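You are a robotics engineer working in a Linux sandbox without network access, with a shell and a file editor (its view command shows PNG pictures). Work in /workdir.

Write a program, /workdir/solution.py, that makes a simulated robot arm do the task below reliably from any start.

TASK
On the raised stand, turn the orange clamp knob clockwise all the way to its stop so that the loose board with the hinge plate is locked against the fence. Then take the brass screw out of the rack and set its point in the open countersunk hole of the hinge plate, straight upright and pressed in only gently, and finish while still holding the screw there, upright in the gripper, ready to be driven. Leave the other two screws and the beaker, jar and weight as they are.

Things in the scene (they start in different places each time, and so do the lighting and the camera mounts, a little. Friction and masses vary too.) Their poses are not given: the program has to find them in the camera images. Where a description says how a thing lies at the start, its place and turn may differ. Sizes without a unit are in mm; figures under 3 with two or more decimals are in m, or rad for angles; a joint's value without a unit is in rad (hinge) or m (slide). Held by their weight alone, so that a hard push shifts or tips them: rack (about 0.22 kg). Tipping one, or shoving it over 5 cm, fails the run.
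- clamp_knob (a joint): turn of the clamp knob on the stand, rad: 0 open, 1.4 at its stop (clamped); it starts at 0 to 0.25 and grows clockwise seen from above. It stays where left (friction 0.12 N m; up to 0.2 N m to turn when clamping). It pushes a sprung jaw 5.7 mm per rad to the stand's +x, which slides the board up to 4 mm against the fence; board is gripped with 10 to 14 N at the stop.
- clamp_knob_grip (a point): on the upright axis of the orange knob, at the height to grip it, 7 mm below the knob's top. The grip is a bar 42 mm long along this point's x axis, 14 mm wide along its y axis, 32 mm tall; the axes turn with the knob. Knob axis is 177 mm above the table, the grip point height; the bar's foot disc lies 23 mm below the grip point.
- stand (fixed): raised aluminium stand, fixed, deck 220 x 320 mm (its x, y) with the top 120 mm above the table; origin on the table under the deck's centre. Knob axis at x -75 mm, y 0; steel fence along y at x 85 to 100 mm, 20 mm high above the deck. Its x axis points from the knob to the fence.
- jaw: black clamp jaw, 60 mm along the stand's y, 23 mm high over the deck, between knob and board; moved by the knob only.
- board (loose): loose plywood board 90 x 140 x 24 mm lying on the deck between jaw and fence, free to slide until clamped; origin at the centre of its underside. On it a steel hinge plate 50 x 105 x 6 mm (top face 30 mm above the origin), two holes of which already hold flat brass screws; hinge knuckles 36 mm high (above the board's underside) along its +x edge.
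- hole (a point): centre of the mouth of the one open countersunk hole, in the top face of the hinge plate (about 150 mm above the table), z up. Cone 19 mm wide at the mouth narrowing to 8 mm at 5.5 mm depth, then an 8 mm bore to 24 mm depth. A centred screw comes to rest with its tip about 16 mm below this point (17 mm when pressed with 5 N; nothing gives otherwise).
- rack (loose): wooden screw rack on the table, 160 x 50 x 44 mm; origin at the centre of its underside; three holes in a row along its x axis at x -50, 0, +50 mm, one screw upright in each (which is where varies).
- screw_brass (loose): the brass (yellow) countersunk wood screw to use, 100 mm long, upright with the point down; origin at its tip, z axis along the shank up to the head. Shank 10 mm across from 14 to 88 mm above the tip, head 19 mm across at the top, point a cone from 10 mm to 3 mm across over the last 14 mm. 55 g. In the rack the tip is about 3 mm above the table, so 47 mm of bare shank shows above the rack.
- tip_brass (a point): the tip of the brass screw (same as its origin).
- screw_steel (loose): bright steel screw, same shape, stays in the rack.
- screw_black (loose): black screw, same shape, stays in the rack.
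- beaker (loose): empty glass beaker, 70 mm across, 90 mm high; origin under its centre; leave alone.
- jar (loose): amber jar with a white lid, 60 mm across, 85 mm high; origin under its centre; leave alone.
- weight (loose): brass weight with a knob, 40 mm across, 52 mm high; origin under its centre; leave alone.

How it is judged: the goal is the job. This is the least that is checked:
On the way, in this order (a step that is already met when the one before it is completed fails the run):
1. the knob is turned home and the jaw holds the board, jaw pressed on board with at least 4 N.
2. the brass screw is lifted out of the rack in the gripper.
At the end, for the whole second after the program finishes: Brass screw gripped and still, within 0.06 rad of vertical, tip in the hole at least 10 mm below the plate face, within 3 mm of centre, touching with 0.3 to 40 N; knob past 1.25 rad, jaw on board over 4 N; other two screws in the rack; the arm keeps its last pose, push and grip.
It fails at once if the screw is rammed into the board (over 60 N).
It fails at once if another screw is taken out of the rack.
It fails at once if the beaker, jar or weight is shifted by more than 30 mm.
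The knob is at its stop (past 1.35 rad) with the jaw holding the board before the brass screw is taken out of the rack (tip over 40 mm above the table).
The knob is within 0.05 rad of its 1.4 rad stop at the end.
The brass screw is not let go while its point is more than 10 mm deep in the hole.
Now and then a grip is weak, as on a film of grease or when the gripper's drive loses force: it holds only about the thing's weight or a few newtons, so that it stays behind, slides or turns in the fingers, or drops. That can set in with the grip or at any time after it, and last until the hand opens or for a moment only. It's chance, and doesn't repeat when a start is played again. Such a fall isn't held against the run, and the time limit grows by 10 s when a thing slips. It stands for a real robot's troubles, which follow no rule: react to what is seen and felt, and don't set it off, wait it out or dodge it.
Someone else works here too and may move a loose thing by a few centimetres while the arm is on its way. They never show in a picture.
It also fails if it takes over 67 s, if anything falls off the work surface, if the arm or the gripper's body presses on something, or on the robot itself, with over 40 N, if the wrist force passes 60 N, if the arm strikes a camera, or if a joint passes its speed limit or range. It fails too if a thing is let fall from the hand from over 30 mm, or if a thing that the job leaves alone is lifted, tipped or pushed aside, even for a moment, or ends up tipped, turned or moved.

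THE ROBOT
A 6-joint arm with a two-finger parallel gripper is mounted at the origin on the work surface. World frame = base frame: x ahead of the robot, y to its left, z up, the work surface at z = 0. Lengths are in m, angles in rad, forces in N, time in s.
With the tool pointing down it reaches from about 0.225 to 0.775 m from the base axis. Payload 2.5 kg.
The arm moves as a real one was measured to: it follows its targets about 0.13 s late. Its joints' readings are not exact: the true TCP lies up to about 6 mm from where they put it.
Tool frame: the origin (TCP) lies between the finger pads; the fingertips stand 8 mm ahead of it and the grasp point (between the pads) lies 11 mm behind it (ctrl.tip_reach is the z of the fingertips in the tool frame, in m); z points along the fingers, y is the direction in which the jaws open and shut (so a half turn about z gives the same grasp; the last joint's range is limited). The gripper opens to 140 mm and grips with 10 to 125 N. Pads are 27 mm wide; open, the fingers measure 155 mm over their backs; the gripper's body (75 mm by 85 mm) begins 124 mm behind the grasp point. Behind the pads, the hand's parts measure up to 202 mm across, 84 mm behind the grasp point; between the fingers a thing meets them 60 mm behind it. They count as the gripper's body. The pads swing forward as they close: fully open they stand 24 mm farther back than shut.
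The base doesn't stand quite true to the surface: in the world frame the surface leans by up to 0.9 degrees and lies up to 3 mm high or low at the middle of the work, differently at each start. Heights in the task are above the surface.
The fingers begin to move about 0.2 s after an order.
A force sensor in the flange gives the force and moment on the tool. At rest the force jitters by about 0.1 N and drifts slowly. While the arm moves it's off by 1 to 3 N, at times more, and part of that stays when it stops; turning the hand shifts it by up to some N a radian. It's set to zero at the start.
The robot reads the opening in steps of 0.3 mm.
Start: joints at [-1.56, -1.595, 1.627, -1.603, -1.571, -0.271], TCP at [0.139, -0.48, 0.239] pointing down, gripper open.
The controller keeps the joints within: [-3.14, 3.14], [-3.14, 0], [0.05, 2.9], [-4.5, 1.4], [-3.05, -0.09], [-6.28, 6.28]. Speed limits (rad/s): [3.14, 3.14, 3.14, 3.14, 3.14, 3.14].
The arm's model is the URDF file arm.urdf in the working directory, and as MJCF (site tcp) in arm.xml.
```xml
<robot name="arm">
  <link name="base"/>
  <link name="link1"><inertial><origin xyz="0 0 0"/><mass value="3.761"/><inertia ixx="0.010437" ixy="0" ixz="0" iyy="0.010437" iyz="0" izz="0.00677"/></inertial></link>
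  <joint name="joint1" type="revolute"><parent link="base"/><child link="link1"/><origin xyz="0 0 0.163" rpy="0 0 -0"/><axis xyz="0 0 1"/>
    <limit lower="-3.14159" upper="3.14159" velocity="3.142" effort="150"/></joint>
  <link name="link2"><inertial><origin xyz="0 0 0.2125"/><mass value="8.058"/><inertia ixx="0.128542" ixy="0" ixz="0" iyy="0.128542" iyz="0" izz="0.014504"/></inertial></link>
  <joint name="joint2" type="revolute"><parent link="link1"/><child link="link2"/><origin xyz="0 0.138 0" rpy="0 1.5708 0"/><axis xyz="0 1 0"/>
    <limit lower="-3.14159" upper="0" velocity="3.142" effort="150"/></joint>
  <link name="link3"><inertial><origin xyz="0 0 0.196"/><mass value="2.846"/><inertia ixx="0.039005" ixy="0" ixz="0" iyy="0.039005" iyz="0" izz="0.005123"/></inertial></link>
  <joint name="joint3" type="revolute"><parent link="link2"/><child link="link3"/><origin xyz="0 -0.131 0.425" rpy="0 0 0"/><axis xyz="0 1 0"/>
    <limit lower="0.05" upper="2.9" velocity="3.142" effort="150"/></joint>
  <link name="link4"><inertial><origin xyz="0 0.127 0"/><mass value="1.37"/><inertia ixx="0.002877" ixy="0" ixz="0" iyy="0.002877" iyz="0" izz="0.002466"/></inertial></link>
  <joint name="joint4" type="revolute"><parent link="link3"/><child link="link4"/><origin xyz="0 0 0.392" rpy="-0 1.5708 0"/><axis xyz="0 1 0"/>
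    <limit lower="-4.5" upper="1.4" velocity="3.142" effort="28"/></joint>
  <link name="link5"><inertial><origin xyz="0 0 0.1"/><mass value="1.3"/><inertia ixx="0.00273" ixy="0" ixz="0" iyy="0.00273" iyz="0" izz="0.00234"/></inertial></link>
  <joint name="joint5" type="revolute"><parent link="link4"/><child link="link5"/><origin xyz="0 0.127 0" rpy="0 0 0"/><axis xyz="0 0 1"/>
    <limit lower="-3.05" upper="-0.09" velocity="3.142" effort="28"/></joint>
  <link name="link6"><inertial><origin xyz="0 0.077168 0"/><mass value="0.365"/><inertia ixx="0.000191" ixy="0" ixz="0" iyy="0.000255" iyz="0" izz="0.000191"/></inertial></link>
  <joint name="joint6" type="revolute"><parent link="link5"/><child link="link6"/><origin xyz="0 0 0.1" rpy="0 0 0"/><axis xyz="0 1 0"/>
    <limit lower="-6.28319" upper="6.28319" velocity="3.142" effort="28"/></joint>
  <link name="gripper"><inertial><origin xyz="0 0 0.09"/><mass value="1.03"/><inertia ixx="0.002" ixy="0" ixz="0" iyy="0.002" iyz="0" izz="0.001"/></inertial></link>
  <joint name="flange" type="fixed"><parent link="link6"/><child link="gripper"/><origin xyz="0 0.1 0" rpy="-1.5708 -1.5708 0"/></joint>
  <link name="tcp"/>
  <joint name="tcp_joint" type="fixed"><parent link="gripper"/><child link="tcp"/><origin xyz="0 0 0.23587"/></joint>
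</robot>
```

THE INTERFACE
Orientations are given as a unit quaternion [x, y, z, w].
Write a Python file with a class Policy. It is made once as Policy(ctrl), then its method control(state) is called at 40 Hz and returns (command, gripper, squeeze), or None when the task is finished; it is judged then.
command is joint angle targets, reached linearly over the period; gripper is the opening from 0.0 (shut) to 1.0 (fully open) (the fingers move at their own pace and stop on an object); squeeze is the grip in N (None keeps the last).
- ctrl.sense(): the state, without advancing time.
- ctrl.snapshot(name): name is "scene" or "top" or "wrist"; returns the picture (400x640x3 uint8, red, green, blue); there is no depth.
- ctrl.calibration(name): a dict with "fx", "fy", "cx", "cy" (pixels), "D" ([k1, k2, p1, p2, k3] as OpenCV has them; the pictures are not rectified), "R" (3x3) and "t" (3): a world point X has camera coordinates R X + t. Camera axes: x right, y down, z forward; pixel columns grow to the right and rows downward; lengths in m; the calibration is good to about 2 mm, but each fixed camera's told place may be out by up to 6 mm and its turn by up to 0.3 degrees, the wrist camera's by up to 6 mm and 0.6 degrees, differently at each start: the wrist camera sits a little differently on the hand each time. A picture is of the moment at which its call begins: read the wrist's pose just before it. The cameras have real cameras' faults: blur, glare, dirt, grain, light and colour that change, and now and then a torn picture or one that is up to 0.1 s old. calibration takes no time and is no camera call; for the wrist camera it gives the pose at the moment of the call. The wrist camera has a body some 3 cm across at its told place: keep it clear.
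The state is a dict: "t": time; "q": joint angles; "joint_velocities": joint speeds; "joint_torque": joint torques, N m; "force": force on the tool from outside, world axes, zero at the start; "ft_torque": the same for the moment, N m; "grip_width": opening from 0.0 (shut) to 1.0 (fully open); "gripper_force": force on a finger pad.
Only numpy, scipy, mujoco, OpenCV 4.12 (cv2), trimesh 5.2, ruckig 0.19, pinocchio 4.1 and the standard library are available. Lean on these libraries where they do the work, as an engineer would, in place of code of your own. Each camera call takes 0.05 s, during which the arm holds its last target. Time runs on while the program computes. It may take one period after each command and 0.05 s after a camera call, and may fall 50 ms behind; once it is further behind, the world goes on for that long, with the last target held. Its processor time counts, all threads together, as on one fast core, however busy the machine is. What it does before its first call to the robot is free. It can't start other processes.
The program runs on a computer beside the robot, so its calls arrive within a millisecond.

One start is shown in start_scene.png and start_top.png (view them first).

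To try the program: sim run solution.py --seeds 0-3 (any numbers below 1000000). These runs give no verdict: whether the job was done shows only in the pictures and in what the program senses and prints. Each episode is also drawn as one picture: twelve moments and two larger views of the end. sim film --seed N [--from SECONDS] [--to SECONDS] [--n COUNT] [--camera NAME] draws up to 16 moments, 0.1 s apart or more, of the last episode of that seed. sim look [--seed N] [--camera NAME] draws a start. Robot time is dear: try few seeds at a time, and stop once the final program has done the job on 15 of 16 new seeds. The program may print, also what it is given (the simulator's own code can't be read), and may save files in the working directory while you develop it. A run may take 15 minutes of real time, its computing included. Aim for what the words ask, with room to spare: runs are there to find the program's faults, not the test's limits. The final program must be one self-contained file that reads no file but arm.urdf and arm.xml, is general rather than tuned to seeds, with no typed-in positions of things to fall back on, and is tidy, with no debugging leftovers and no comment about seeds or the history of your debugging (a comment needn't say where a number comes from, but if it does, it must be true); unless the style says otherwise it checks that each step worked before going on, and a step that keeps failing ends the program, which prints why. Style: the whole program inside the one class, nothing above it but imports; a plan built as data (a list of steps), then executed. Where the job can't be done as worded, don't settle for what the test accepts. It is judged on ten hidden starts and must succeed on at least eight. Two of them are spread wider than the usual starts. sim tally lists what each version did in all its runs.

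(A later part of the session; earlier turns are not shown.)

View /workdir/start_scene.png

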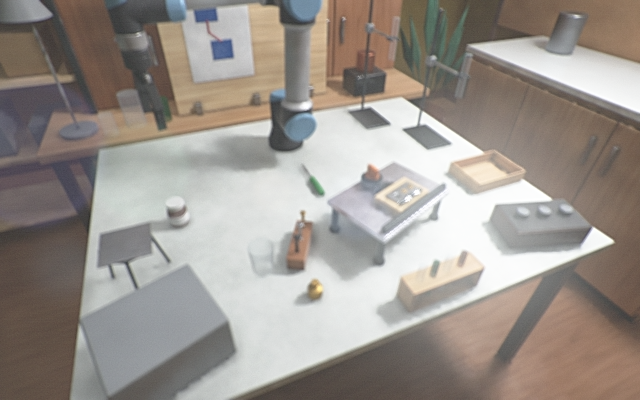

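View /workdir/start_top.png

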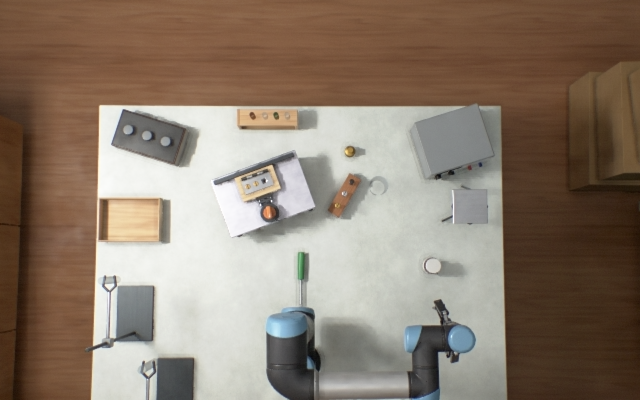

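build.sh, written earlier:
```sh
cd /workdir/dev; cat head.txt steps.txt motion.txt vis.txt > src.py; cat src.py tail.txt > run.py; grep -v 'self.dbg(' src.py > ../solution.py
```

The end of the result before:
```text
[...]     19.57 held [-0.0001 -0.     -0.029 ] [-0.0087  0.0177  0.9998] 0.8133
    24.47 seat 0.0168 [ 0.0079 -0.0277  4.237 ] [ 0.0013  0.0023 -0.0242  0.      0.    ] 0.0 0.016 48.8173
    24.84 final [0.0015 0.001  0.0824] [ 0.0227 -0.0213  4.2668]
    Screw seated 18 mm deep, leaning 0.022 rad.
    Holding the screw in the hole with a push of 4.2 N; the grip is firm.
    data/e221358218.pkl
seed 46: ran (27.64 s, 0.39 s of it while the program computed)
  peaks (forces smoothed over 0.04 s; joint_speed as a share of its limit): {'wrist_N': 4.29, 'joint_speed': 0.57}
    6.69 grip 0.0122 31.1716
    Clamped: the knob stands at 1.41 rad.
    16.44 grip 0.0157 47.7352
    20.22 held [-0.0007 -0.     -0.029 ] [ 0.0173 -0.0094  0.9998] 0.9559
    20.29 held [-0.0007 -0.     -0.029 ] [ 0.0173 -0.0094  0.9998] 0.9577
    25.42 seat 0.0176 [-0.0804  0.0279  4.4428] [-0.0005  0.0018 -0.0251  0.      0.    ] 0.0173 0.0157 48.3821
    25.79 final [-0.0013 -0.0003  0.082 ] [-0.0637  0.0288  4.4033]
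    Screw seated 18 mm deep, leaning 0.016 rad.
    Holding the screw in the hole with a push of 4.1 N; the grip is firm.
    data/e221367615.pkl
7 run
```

```bash
cd /workdir; PYTHONPATH=dev python - <<'E'
from ed import *
h,s,m,v=rd()
h=sub(h,"    PERIOD = 0.025\n","    # The robot and how it is used.\n    PERIOD = 0.025\n")
h=sub(h,"    DECK_Z = 0.120\n","    # Shapes of the things: heights above the table, half sizes, and offsets within a part.\n    DECK_Z = 0.120\n")
s=sub(s,'''        """Grip the head from above. The jaws open along the rack, clear of what stands beside it."""
        self.opening = 0.04
        for _ in range(3):
            yaw = self.nearest(self.screw[3] + np.pi / 2, self.pose[3])
''','''        """Grip the head from above, looking again on the way in case the rack has been moved.

        The jaws open along the rack, clear of what stands beside it, unless the stand is in the way.
        """
        self.opening = 0.04
        along_rack = self.hand_is_clear(np.r_[self.screw + [0.0, 0.0, -self.GRIP_DEPTH, np.pi / 2], 0.0])
        for _ in range(3):
            yaw = self.nearest(self.screw[3] + along_rack * np.pi / 2, self.pose[3])
''')
s=between(s,"        half_x = np.interp(back","    def close_on",'''        half_x = np.interp(back, [0.05, 0.06, 0.125, 0.135, 0.236, 0.25],
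                           [0.014, 0.02, 0.02, 0.04, 0.04, 0.06])
        half_y = np.interp(back, [0.05, 0.095, 0.135], [0.024, 0.05, 0.065])
        points = np.vstack([np.c_[a * half_x, b * half_y, -back] for a, b in product((-1, 0, 1), repeat=2)])
        points = points @ self.orientation(pose).T + pose[:3]
        deck = self.deck()
        tops = [(deck, self.DECK_HALF),
                (np.r_[self.point_on(deck, 0.0925, 0.0, 0.02), deck[3]], (0.008, 0.16)),    # fence
                (self.board + [0.0, 0.0, 0.006, 0.0], self.BOARD_HALF),
                (self.knob, (0.028, 0.028)),
                (self.rack, self.RACK_HALF),
                (self.rack + [0.0, 0.0, self.RACK_HEAD_Z - self.RACK_Z, 0.0], (0.062, 0.012))]
        return not any(np.any(self.lies_over(points, top, half) & (points[:, 2] < top[2] + 0.004))
                       for top, half in tops if top[2] > self.screw[2] + 0.002)

''')
s=sub(s,"the screw lies where the hand cannot get at it\")","the screw lies where the hand cannot get at it\", self.grip_screw)")
s=sub(s,"""            if offset[2] > self.SCREW_LENGTH - 0.010:
""","""            depth, lean = self.SCREW_LENGTH - offset[2], np.linalg.norm(offset[:2]) / offset[2]
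            if depth < 0.010:
""")
s=sub(s,"            lean = np.linalg.norm(offset[:2]) / offset[2]\n","")
s=sub(s,"{1000 * (self.SCREW_LENGTH - offset[2]):.0f}","{1000 * depth:.0f}")
s=sub(s,"""            if self.hand_is_clear(pose) and self.inverse(np.r_[pose[:2], self.CARRY_Z, pose[3:]]) is not None:
""","""            lifted = np.r_[pose[:2], self.CARRY_Z, pose[3:]]
            if self.hand_is_clear(pose) and self.inverse(lifted) is not None:
""")
s=sub(s,"        yield from self.grip_fallen_screw() if self.fallen else self.grip_racked_screw()","        yield from (self.grip_fallen_screw() if self.fallen else self.grip_racked_screw())")
s=sub(s,"        yield from self.travel(self.home, self.home[3])\n        view","        yield from self.travel(self.home, self.home[3])     # out of the fixed cameras' way\n        view")
v=sub(v,"falls most steeply (None: any change), and","falls most steeply, and")
v=sub(v,"""        slope = ndimage.gaussian_filter1d(profiles, 0.0007 / step, axis=1, order=1)
        fall = np.linalg.norm(slope, axis=-1) if hue is None else -slope @ hue
""","""        fall = -ndimage.gaussian_filter1d(profiles @ hue, 0.0007 / step, axis=1, order=1)
""")
wr(h,s,m,v)
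E
sh dev/build.sh; awk 'length>110{print FNR": "$0}' solution.py; sed -n '485,$p' solution.py
cat > dev/inj.txt <<'E'

Mid = Policy
class Policy(Mid):
    t0 = None; weak = False
    def turn_knob(self):
        if self.t0 is None: self.t0 = self.state['t'] + 0.5
        yield from super().turn_knob()
    def lift_screw(self):
        self.weak = self.attempt == 0
        yield from super().lift_screw()
    def hand_is_clear(self, pose): return False
    def seat_screw(self):
        if self.attempt == 0: self.board[0] -= 0.015
        yield from super().seat_screw()
        yield from self.move(self.pose + [0.004, 0.002, 0, 0, 0], speed=0.01)
    def control(self, st):
        r = super().control(st)
        if r is None: return r
        if r[1] > 0: self.weak = False
        if self.weak: r = (r[0], r[1], 20)
        if self.t0 and 0 < st['t'] - self.t0 < 0.4: r = (r[0], 0.3, r[2])
        return r
E
cat dev/run.py dev/inj.txt > dev/inj.py; sim run dev/inj.py --seeds 47 | grep -vE ' (board|knob|rack|head|heldhead|bench|mount) \[|>>'
```

```text
579:         grey = pixels[(np.ptp(pixels, axis=1) < 0.33 * level) & (level > 0.7 * np.median(level)) & (level < 250)]
751:             board, board_score = self.best_match(grid[near], boards[:, near[0], near[1]] * (beside > 0), angles)
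797:         pose, share = self.fit_outline(view, outline, rough, self.RED, [0, 1, 2, 3] if in_full_view else [0, 1, 3])
810:             head, score = self.search(view, place, (0.008, 0.008), 0.001, self.YELLOW, self.head_pattern, 0.016)
833:             a, b = (np.log(self.sample(view, points + d * directions @ rotation.T) + 20) for d in (-5e-4, 5e-4))
    def nearest(angle, reference, period=np.pi):
        """`angle` plus the whole number of periods that brings it closest to `reference`."""
        return angle - period * np.round((angle - reference) / period)

    def step_to(self, pose):
        """Command a nearby pose, over more than one period if a joint would be too fast."""
        start, goal = self.joints, self.inverse(pose)
        if goal is None:
            raise self.Failed("the place is out of reach")
        self.pose = np.array(pose)
        periods = int(abs(goal - start).max() / (2.6 * self.PERIOD)) + 1
        for self.joints in np.linspace(start, goal, periods + 1)[1:]:
            yield

    def move(self, goal, speed=0.5, turn_speed=1.8, guard=None):
        """Move straight to a pose. With `guard`, back off and fail at that much extra force."""
        request = ruckig.InputParameter(5)
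        request.current_position, request.target_position = self.pose, goal
        request.max_velocity = [speed] * 3 + [turn_speed, 1.0]
        request.max_acceleration = [1.5 if self.held is None else 1.0] * 3 + [6.0, 3.0]
        request.max_jerk = [10.0] * 3 + [40.0, 20.0]
        request.synchronization = ruckig.Synchronization.Phase
        path = ruckig.Trajectory(5)
        ruckig.Ruckig(5).calculate(request, path)
        start, rest = self.pose, self.wrench()
        for t in np.arange(0, path.duration, self.PERIOD) + self.PERIOD:
            yield from self.step_to(np.array(path.at_time(min(t, path.duration))[0]))
            if guard and np.linalg.norm((self.wrench(2) - rest)[:3]) > guard:
                yield from self.step_to(np.r_[self.forward(self.state["q"])[0], self.pose[3:]])
                yield from self.move(start)
                raise self.Failed("the hand met something on its way")

    def move_to_height(self, z, **options):
        yield from self.move(np.r_[self.pose[:2], z, self.pose[3:]], **options)

    def travel(self, place, yaw, ahead=0.0):
        """Rise clear of everything, then go where `place` lies `ahead` on the camera's side."""
        height = self.TRAVEL_Z if self.held is None else self.CARRY_Z
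        if self.pose[2] < height - 0.02:
            yield from self.move_to_height(height, speed=0.3)
        spot = place[:2] - ahead * self.turn(yaw)[:2, 0]
        spot *= min(1.0, (self.REACH[1] - 0.02) / np.linalg.norm(spot))
        yield from self.move(np.r_[spot, height, yaw, 0.0])

    def wait(self, seconds):
        for _ in range(round(seconds / self.PERIOD)):
            yield

    def set_fingers(self, opening, squeeze=None):
        """Order an opening and wait until the fingers have stopped."""
        self.opening, self.squeeze = opening, squeeze or self.squeeze
        yield from self.wait(0.3)
        for _ in range(20):
            before = self.width()
            yield from self.wait(0.1)
            if abs(self.width() - before) < 0.0005:
                break

    def width(self):
        return self.state["grip_width"] * self.FULL_OPENING

    def wrench(self, count=4):
        """Force and moment on the tool, averaged over the last readings."""
        return np.mean(list(self.wrenches)[-count:], axis=0)

    # ------------------------------------------------------------------ pictures

    def snapshot(self, camera="wrist"):
        """A white-balanced picture with its calibration and the tool's pose."""
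        tool = self.forward(self.ctrl.sense()["q"])
        told = self.ctrl.calibration(camera)
        return self.make_view(self.ctrl.snapshot(camera), told, tool, camera == "wrist")

    def measure(self, see):
        """Let the arm settle, then look until two pictures agree. None if they do not."""
        yield from self.wait(0.3)
        results = []
        for taken in range(5):
            result = see(self.snapshot())
            if result is not None:
                limits = np.array([0.0015, 0.0015, 0.003, 0.05])[:result.shape[-1]]
                for other in results:
                    if np.all(abs(result - other) < limits):
                        return (result + other) / 2
                results.append(result)
            if taken == 2 and not results:
                break
            yield
        return None

    def make_view(self, picture, told, tool, on_wrist):
        image = picture.astype(np.float32)
        pixels = image[::8, ::8].reshape(-1, 3) + 1
        level = pixels.max(1)
        grey = pixels[(np.ptp(pixels, axis=1) < 0.33 * level) & (level > 0.7 * np.median(level)) & (level < 250)]
        if len(grey) > 100:
            image /= np.median(grey / grey.mean(1, keepdims=True), axis=0)
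        rotation = np.array(told["R"])
        centre = -rotation.T @ told["t"] + on_wrist * (tool[1] @ self.mount)
        return SimpleNamespace(image=image, R=rotation, centre=centre, tool=tool, D=told["D"],
                               f=np.array([told["fx"], told["fy"]]),
                               c=np.array([told["cx"], told["cy"]]))

    @staticmethod
    def sample(view, points):
        """Colours seen at a 2-D array of world points."""
        rays = (points - view.centre) @ view.R.T
        xy = rays[..., :2] / np.maximum(rays[..., 2:], 0.01)
        r2 = np.minimum(xy[..., :1] ** 2 + xy[..., 1:] ** 2, 1.5)
        k1, k2, _, _, k3 = view.D
        pixels = xy * (1 + r2 * (k1 + r2 * (k2 + r2 * k3))) * view.f + view.c
        return cv2.remap(view.image, pixels.astype(np.float32), None, cv2.INTER_LINEAR,
                         borderMode=cv2.BORDER_REPLICATE)

    def plan_view(self, view, centre, half_size, cell, hue):
        """World points of a level grid about `centre`, and how strong `hue` is at each."""
        xs, ys = (np.arange(-round(h / cell), round(h / cell)) * cell for h in half_size)
        grid = np.stack(np.meshgrid(xs, ys, [0.0], indexing="ij"), -1)[:, :, 0] + centre
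        return grid, np.log(self.sample(view, grid) + 8) @ np.float32(hue)

    @staticmethod
    def correlate(feature, cell, pattern, radius, angles):
        """Normalised correlation [angle, x, y] with a turned pattern.

        pattern(x, y) gives two depths: inside the coloured shape, and inside the window.
        """
        n = int(radius / cell)
        u = np.arange(-n, n + 1, dtype=np.float32) * cell
        cos, sin = (f(np.float32(angles))[:, None, None] for f in (np.cos, np.sin))
        depths = pattern(u[:, None] * cos + u * sin, u * cos - u[:, None] * sin)
        shape, window = (np.clip(d / cell + 0.5, 0, 1) for d in depths)
        window /= window.sum((1, 2), keepdims=True)
        shape -= (shape * window).sum((1, 2), keepdims=True)
        shape /= np.sqrt((shape ** 2 * window).sum((1, 2), keepdims=True))
        size = feature.shape
        shape, window = (fft.rfft2(k, size).conj() for k in (shape * window, window))
        first, second = fft.rfft2(feature), fft.rfft2(feature ** 2)
        variance = fft.irfft2(second * window, size) - fft.irfft2(first * window, size) ** 2
        scores = fft.irfft2(first * shape, size) / np.sqrt(np.maximum(variance, 0) + 0.02 ** 2)
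        return np.roll(scores, (n, n), (1, 2))

    def search(self, view, centre, half_size, cell, hue, pattern, radius, angles=(0.0,)):
        """Best (x, y, z, yaw) of a flat pattern near `centre`, and its score."""
        grid, feature = self.plan_view(view, centre, np.add(half_size, radius), cell, hue)
        scores = self.correlate(feature, cell, pattern, radius, angles)
        scores[:, (abs(grid - centre)[..., :2] > half_size).any(-1)] = -1
        return self.best_match(grid, scores, angles)

    @staticmethod
    def best_match(grid, scores, angles):
        a, i, j = np.unravel_index(scores.argmax(), scores.shape)
        return np.r_[grid[i, j], angles[a]], scores[a, i, j]

    @staticmethod
    def in_box(x, y, half_x, half_y):
        return np.minimum(half_x - abs(x), half_y - abs(y))

    @staticmethod
    def in_disc(x, y, radius):
        return radius - np.hypot(x, y)

    def board_pattern(self, x, y):
        wood = np.minimum(self.in_box(x, y, *self.BOARD_HALF), -self.in_box(x - 0.005, y, 0.030, 0.052))
        heads = np.maximum(*(self.in_disc(x, y - at, 0.009) for at in self.PLATE_SCREWS_Y))
        return np.maximum(wood, heads), self.in_box(x, y, 0.057, 0.082)

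    def knob_pattern(self, x, y):
        return self.in_disc(x, y, 0.022), self.in_disc(x, y, 0.042)

    def pointer_pattern(self, x, y):
        return self.in_box(x + 0.0115, y, 0.0075, 0.001), self.in_box(x + 0.008, y, 0.011, 0.004)

    def rack_pattern(self, x, y):
        return self.in_box(x, y, *self.RACK_HALF), self.in_box(x, y, 0.100, 0.045)

    def head_pattern(self, x, y):
        return self.in_disc(x, y, self.HEAD_RADIUS), self.in_disc(x, y, 0.015)

    def shank_end_pattern(self, x, y):
        return self.in_disc(np.maximum(x, 0), y, 0.0052), self.in_box(x - 0.003, y, 0.008, 0.009)

    def lying_screw_pattern(self, x, y):
        """A screw seen from the side, its point towards +x."""
        radius = np.interp(x, [-0.048, -0.038, 0.036, 0.05], [self.HEAD_RADIUS, 0.005, 0.005, 0.0015])
        return self.in_box(x, y, 0.05, np.float32(radius)), self.in_box(x, y, 0.064, 0.019)

    # An outline has a row per point: x, y, the normal that leaves the colour, top z, bottom z.

    @staticmethod
    def circle_outline(y, radius, top, bottom, count=32):
        a = np.arange(count) * 2 * np.pi / count
        normals = np.c_[np.cos(a), np.sin(a)]
        return np.c_[radius * normals + [0, y], normals, np.tile([top, bottom], (count, 1))]

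    @staticmethod
    def box_outline(half_x, half_y, top, bottom, outward=1):
        along_x, along_y = (np.arange(0.004 - h, h - 0.003, 0.004) for h in (half_x, half_y))
        rows = [(s * half_x, y, s * outward, 0) for s in (-1, 1) for y in along_y]
        rows += [(x, s * half_y, 0, s * outward) for s in (-1, 1) for x in along_x]
        return np.c_[rows, np.tile([top, bottom], (len(rows), 1))]

    def find_edges(self, view, points, normals, hue, reach):
        """Where along each normal `hue` falls most steeply, and by how much."""
        step = 0.0002
        offsets = np.arange(-reach - 0.002, reach + 0.002, step)
        profiles = self.sample(view, points[:, None] + offsets[:, None] * normals[:, None])
        fall = -ndimage.gaussian_filter1d(profiles @ hue, 0.0007 / step, axis=1, order=1)
        fall[:, abs(offsets) > reach] = 0
        return offsets[fall.argmax(1)], fall.max(1)

    def fit_outline(self, view, outline, pose, hue, free, first_reach=0.007):
        """Refine the `free` parts of (x, y, z, yaw); also the share of the outline that fits."""
        pose = np.array(pose)

        def place(values):
            pose[free] = values
            turn = self.turn(pose[3])[:, :2]
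            points, normals = outline[:, :2] @ turn.T + pose[:3], outline[:, 2:4] @ turn.T
            points[:, 2] += heights
            return points, normals

        def misfit(values):
            points, normals = place(values)
            seen = view.centre + rays * ((points[:, 2] - view.centre[2]) / rays[:, 2])[:, None]
            return ((seen - points) * normals).sum(1) * 1000

        heights = outline[:, 4]
        points, normals = place(pose[free])
        outward = np.sign((outline[:, :2] * outline[:, 2:4]).sum(1))
        side_shows = outward * ((view.centre - points) * normals).sum(1) > 0
        heights = np.where(side_shows, outline[:, 5], outline[:, 4])
        for reach in (first_reach, 0.003, 0.002):
            points, normals = place(pose[free])
            offsets, strength = self.find_edges(view, points, normals, hue, reach)
            rays = points + offsets[:, None] * normals - view.centre
            weights = np.minimum(strength / (np.percentile(strength, 60) + 1e-9), 1)
            fit = least_squares(lambda v: weights * misfit(v), pose[free], loss="cauchy",
                                f_scale=0.5, x_scale="jac", max_nfev=12)
            errors = misfit(fit.x)
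        return pose, np.mean((abs(errors) < 1.0) & (weights > 0.25))

    # ------------------------------------------------------------------ things

    def see_bench(self, view):
        """Rough poses of knob, board and rack from a fixed camera, or None."""
        cell, area = 0.006, (0.54, 0.864)
        angles = np.arange(16) * np.pi / 16

        def scores(z, hue, pattern, radius, turns):
            grid, feature = self.plan_view(view, [0.38, 0.0, z], area, cell, hue)
            distance = np.hypot(grid[..., 0], grid[..., 1])
            in_reach = (self.REACH[0] < distance) & (distance < self.REACH[1] + 0.02)
            return grid, self.correlate(feature, cell, pattern, radius, turns) * in_reach * (grid[..., 0] > 0)

        grid, racks = scores(self.RACK_Z, self.RED, self.rack_pattern, 0.115, angles)
        rack, rack_score = self.best_match(grid, racks, angles)
        angles = np.r_[angles - np.pi, angles]
        grid, boards = scores(self.PLATE_Z, self.WARM, self.board_pattern, 0.1, angles)
        _, knobs = scores(self.KNOB_FOOT_Z + 0.01, self.RED, self.knob_pattern, 0.045, [0.0])
        cos, sin = np.cos(angles)[:, None, None], np.sin(angles)[:, None, None]
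        pairs = []
        for _ in range(5):      # the knob is the round red thing that has the board beside it
            knob, knob_score = self.best_match(grid, knobs, [0.0])
            near = np.ix_(abs(grid[:, 0, 0] - knob[0]) < 0.15, abs(grid[0, :, 1] - knob[1]) < 0.15)
            dx, dy = grid[near][..., 0] - knob[0], grid[near][..., 1] - knob[1]
            beside = self.in_box(dx * cos + dy * sin - self.KNOB_TO_BOARD, dy * cos - dx * sin, 0.014, 0.08)
            board, board_score = self.best_match(grid[near], boards[:, near[0], near[1]] * (beside > 0), angles)
            pairs.append((knob_score * board_score, knob, board))
            knobs[0, np.linalg.norm(grid - knob[:3], axis=-1) < 0.05] = 0
        stand_score, knob, board = max(pairs, key=lambda pair: pair[0])
        return (knob, board, rack) if stand_score > 0.22 and rack_score > 0.5 else None

    def see_stand(self, view):
        """Poses of the board and the knob, or None."""
        board = self.see_board(view)
        knob = None if board is None else self.see_knob(view, board)
        return None if knob is None else np.array([board, knob])

    def see_board(self, view):
        """(x, y, z, yaw) of the centre of the hinge plate's face, or None."""
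        angles = self.board[3] + np.linspace(-0.3, 0.3, 11)
        rough, score = self.search(view, self.board[:3], (0.07, 0.07), 0.0025, self.WARM,
                                   self.board_pattern, 0.09, angles)
        plate = self.box_outline(0.025, 0.0525, 0.0, -0.006, outward=-1)
        outline = np.vstack([self.box_outline(*self.BOARD_HALF, -0.006, -0.030),
                             plate[plate[:, 0] < 0.024],
                             *(self.circle_outline(y, 0.009, 0.0, 0.0) for y in self.PLATE_SCREWS_Y)])
        pose, share = self.fit_outline(view, outline, rough, self.WARM, [0, 1, 2, 3])
        if score > 0.45 and share > 0.4 and abs(pose[2] - self.PLATE_Z) < 0.025:
            return pose
        return None

    def see_knob(self, view, board):
        """(x, y, z, yaw) of the centre of the knob's top, or None."""
        foot = np.r_[self.knob[:2], board[2] + self.KNOB_FOOT_Z - self.PLATE_Z]
        rough, _ = self.search(view, foot, (0.03, 0.03), 0.0015, self.RED, self.knob_pattern, 0.042)
        outline = self.circle_outline(0.0, 0.022, 0.0, -0.003, 64)
        pose, share = self.fit_outline(view, outline, rough, self.RED, [0, 1])
        pose[2] += self.KNOB_TOP_Z - self.KNOB_FOOT_Z
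        angles = board[3] - np.arange(-0.2, self.KNOB_STOP + 0.2, 0.02)
        pointer, score = self.search(view, pose[:3], (0.0012, 0.0012), 0.0005, self.PALE,
                                     self.pointer_pattern, 0.0228, angles)
        pose[3] = pointer[3]
        return pose if share > 0.3 and score > 0.65 else None

    def see_rack(self, view):
        """(x, y, z, yaw) of the centre of the rack's top, or None."""
        angles = self.rack[3] + np.linspace(-0.6, 0.6, 17)
        rough, score = self.search(view, self.rack[:3], (0.082, 0.082), 0.003, self.RED,
                                   self.rack_pattern, 0.11, angles)
        outline = self.box_outline(*self.RACK_HALF, 0.0, -self.RACK_Z)
        in_full_view = self.pose[2] > self.TRAVEL_Z - 0.02      # lower down, the fingers hide a part
        pose, share = self.fit_outline(view, outline, rough, self.RED, [0, 1, 2, 3] if in_full_view else [0, 1, 3])
        if score > 0.5 and share > (0.5 if in_full_view else 0.3) and abs(pose[2] - self.RACK_Z) < 0.025:
            return pose
        return None

    def see_racked_screw(self, view):
        """(x, y, z) of the top of the brass head and the rack's yaw, or None. Updates the rack."""
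        rack = self.see_rack(view)
        if rack is None:
            return None
        self.rack, heads = rack, []
        for x in self.RACK_HOLES_X:
            place = self.point_on(rack, x, 0.0, self.RACK_HEAD_Z - self.RACK_Z)
            head, score = self.search(view, place, (0.008, 0.008), 0.001, self.YELLOW, self.head_pattern, 0.016)
            _, yellow = self.plan_view(view, head[:3], (0.006, 0.006), 0.001, self.YELLOW)
            heads.append((np.median(yellow), score, head[:3]))
        yellow, score, head = max(heads, key=lambda found: found[0] * max(found[1], 0.0))
        if yellow < 0.04 or score < 0.45:
            return None
        outline = self.circle_outline(0.0, self.HEAD_RADIUS, 0.0, -0.002)
        pose, share = self.fit_outline(view, outline, np.r_[head, rack[3]], self.YELLOW, [0, 1], 0.004)
        return pose if share > 0.4 else None

    def see_held_head(self, view):
        """The held screw's head in the tool frame, taking any slip to be along the fingers.

        The head mirrors the dark hand, so it is found by its rim and not by its colour.
        """
        position, rotation = view.tool
        rim = self.circle_outline(0.0, 1.0, 0.0, 0.0, 48)[:, 2:5]
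        radial = rim[abs(rim[:, 0]) > 0.55]     # the pads hide the rest
        ys, zs = np.arange(-0.004, 0.0041, 0.0005), np.arange(-0.046, 0.011, 0.001)
        centres = np.array(list(product([self.held[0, 0]], ys, zs)))
        points = position + (centres[:, None] + self.HEAD_RADIUS * radial) @ rotation.T

        def contrast(directions):
            a, b = (np.log(self.sample(view, points + d * directions @ rotation.T) + 20) for d in (-5e-4, 5e-4))
            return np.tanh(np.linalg.norm(a - b, axis=-1) / 0.4).mean(1)

        scores = contrast(radial) - contrast(np.cross(radial, [0.0, 0.0, 1.0]))
        return centres[scores.argmax()] * [1, 0, 1] if scores.max() > 0.28 else None

    def see_held_screw(self, view):
        """Head and tip of the screw hanging in the fingers, in the tool frame, or None."""
        head = self.see_held_head(view)
        if head is None:
            return None
        position, rotation = view.tool
        expected = position + rotation @ (head + [0.0, 0.0, self.SCREW_LENGTH - 0.014])
        end, score = self.search(view, expected, (0.024, 0.024), 0.0006, self.WARM,
                                 self.shank_end_pattern, 0.0144, [self.pose[3]])
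        axis = rotation.T @ (end[:3] - position) - head
        axis /= np.linalg.norm(axis)
        if score < 0.87 or abs(axis[1]) > 0.05:     # point not seen clearly: keep the direction
            return self.held + head - self.held[0]
        return np.array([head, head + self.SCREW_LENGTH * axis])

    def see_head_over_hole(self, view):
        """The held screw's head relative to the mouth of the hole, or None."""
        head, board = self.see_held_head(view), self.see_board(view)
        if head is None or board is None:
            return None
        return view.tool[0] + view.tool[1] @ head - self.point_on(board, 0.0, self.HOLE_Y, 0.0)

    def find_fallen_screw(self, view):
        """Rough pose of the brass screw lying on the table or on the deck, or None."""
        cell, angles = 0.004, np.arange(20) * np.pi / 20
        middle = (self.rack[:2] + self.board[:2]) / 2
        levels = {False: self.rack[2] - self.RACK_Z, True: self.board[2] - self.PLATE_Z + self.DECK_Z}

        found = []
        for on_deck, level in levels.items():
            grid, warm = self.plan_view(view, np.r_[middle, level + 0.007], (0.36, 0.512), cell, self.WARM)
            free = ((self.lies_over(grid, self.deck(), self.DECK_HALF) == on_deck)
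                    & ~self.lies_over(grid, self.board, np.add(self.BOARD_HALF, 0.01))
                    & ~self.lies_over(grid, self.rack, np.add(self.RACK_HALF, 0.01))
                    & (np.linalg.norm(grid[..., :2], axis=-1) < self.REACH[1]))
            scores = self.correlate(warm, cell, self.lying_screw_pattern, 0.068, angles) * free
            found.append(self.best_match(grid, scores, angles))
        pose, score = max(found, key=lambda f: f[1])
        return pose if score > 0.5 else None

    def see_fallen_screw(self, view):
        """(x, y, z) of the lying screw's middle and the yaw from its head to its point, or None."""
        pose = self.screw
        coarse = np.add.outer([0.0, np.pi], np.linspace(-0.4, 0.4, 9)).ravel()
        for spread, cell, turns in ((0.04, 0.0015, coarse), (0.004, 0.001, np.linspace(-0.06, 0.06, 9))):
            pose, score = self.search(view, pose[:3], (spread, spread), cell, self.WARM,
                                      self.lying_screw_pattern, 0.068, pose[3] + turns)
        return pose if score > 0.6 else None

    # ------------------------------------------------------------------ geometry

    def hole(self):
        return self.point_on(self.board, 0.0, self.HOLE_Y, 0.0)

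    def deck(self):
        """(x, y, z, yaw) of the centre of the deck's top."""
        knob = np.r_[self.knob[:3], self.board[3]]
        return np.r_[self.point_on(knob, 0.075, 0.0, self.DECK_Z - self.KNOB_TOP_Z), knob[3]]

    def lies_over(self, points, pose, half_size):
        local = (points - pose[:3]) @ self.turn(pose[3])
        return self.in_box(local[..., 0], local[..., 1], *half_size) > 0

    def point_on(self, pose, x, y, z):
        """World position of a point given in the frame (x, y, z, yaw)."""
        return pose[:3] + self.turn(pose[3]) @ [x, y, z]

    @staticmethod
    def turn(yaw):
        return cv2.Rodrigues(np.array([0.0, 0.0, yaw]))[0]
seed 47: ran (37.2 s, 0.05 s of it while the program computed)
  peaks (forces smoothed over 0.04 s; joint_speed as a share of its limit): {'wrist_N': 15.87, 'joint_speed': 0.78}
  printed:
    6.25 grip 0.0125 30.3303
    7.03 stop 0.985 [ 4.0333  2.5043 -3.4549  0.7015 -1.4585 -0.085 ] 0.0224 0.0
    7.6 s, turn_knob: the knob's stop was not felt (hand turned to 0.98 rad)
    9.90 grip 0.0125 29.9622
    11.18 stop 1.4426 [-4.6602  0.7599  2.2193 -0.1789  1.1016  0.5855] 0.0125 31.4903
    13.38 clamp 1.4 0.1148 -0.0151
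    Clamped: the knob stands at 1.40 rad.
    19.70 grip 0.016 48.4373
    23.05 held [ 0.0003 -0.     -0.028 ] [-0.0153  0.003   0.9999] 0.9501
    23.12 held [ 0.0003 -0.     -0.027 ] [-0.0153  0.003   0.9999] 0.95
    23.9 s: the grip is fading, squeezing harder.
    26.45 seat -0.0029 [-0.0237  0.0292  4.1401] [-0.0001 -0.0001 -0.0045  0.      0.    ] -0.0153 0.017 21.1073
    26.4 s, seat_screw: the point did not enter the bore
    27.73 held [ 0.0003 -0.     -0.024 ] [-0.0109  0.0087  0.9999] 0.9513
    27.80 held [ 0.0003 -0.     -0.024 ] [-0.0109  0.0087  0.9999] 0.9482
    32.88 seat 0.0174 [0.0024 0.0023 4.3407] [ 0.0012  0.0013 -0.0248  0.      0.    ] -0.0109 0.017 21.1149
    33.73 final [0.0059 0.0021 0.0822] [-1.8716 -2.0409  3.5372]
    34.65 final [0.0019 0.0012 0.0823] [-0.0065 -0.0835  3.2967]
    35.27 final [0.0007 0.0004 0.0829] [0.6803 0.7309 2.8508]
    Screw seated 17 mm deep, leaning 0.010 rad.
    Holding the screw in the hole with a push of 4.3 N; the grip is still weak.
    data/e221686925.pkl
seed 47 drawn, picture: /workdir/pics/film_29_47.png
1 run
```

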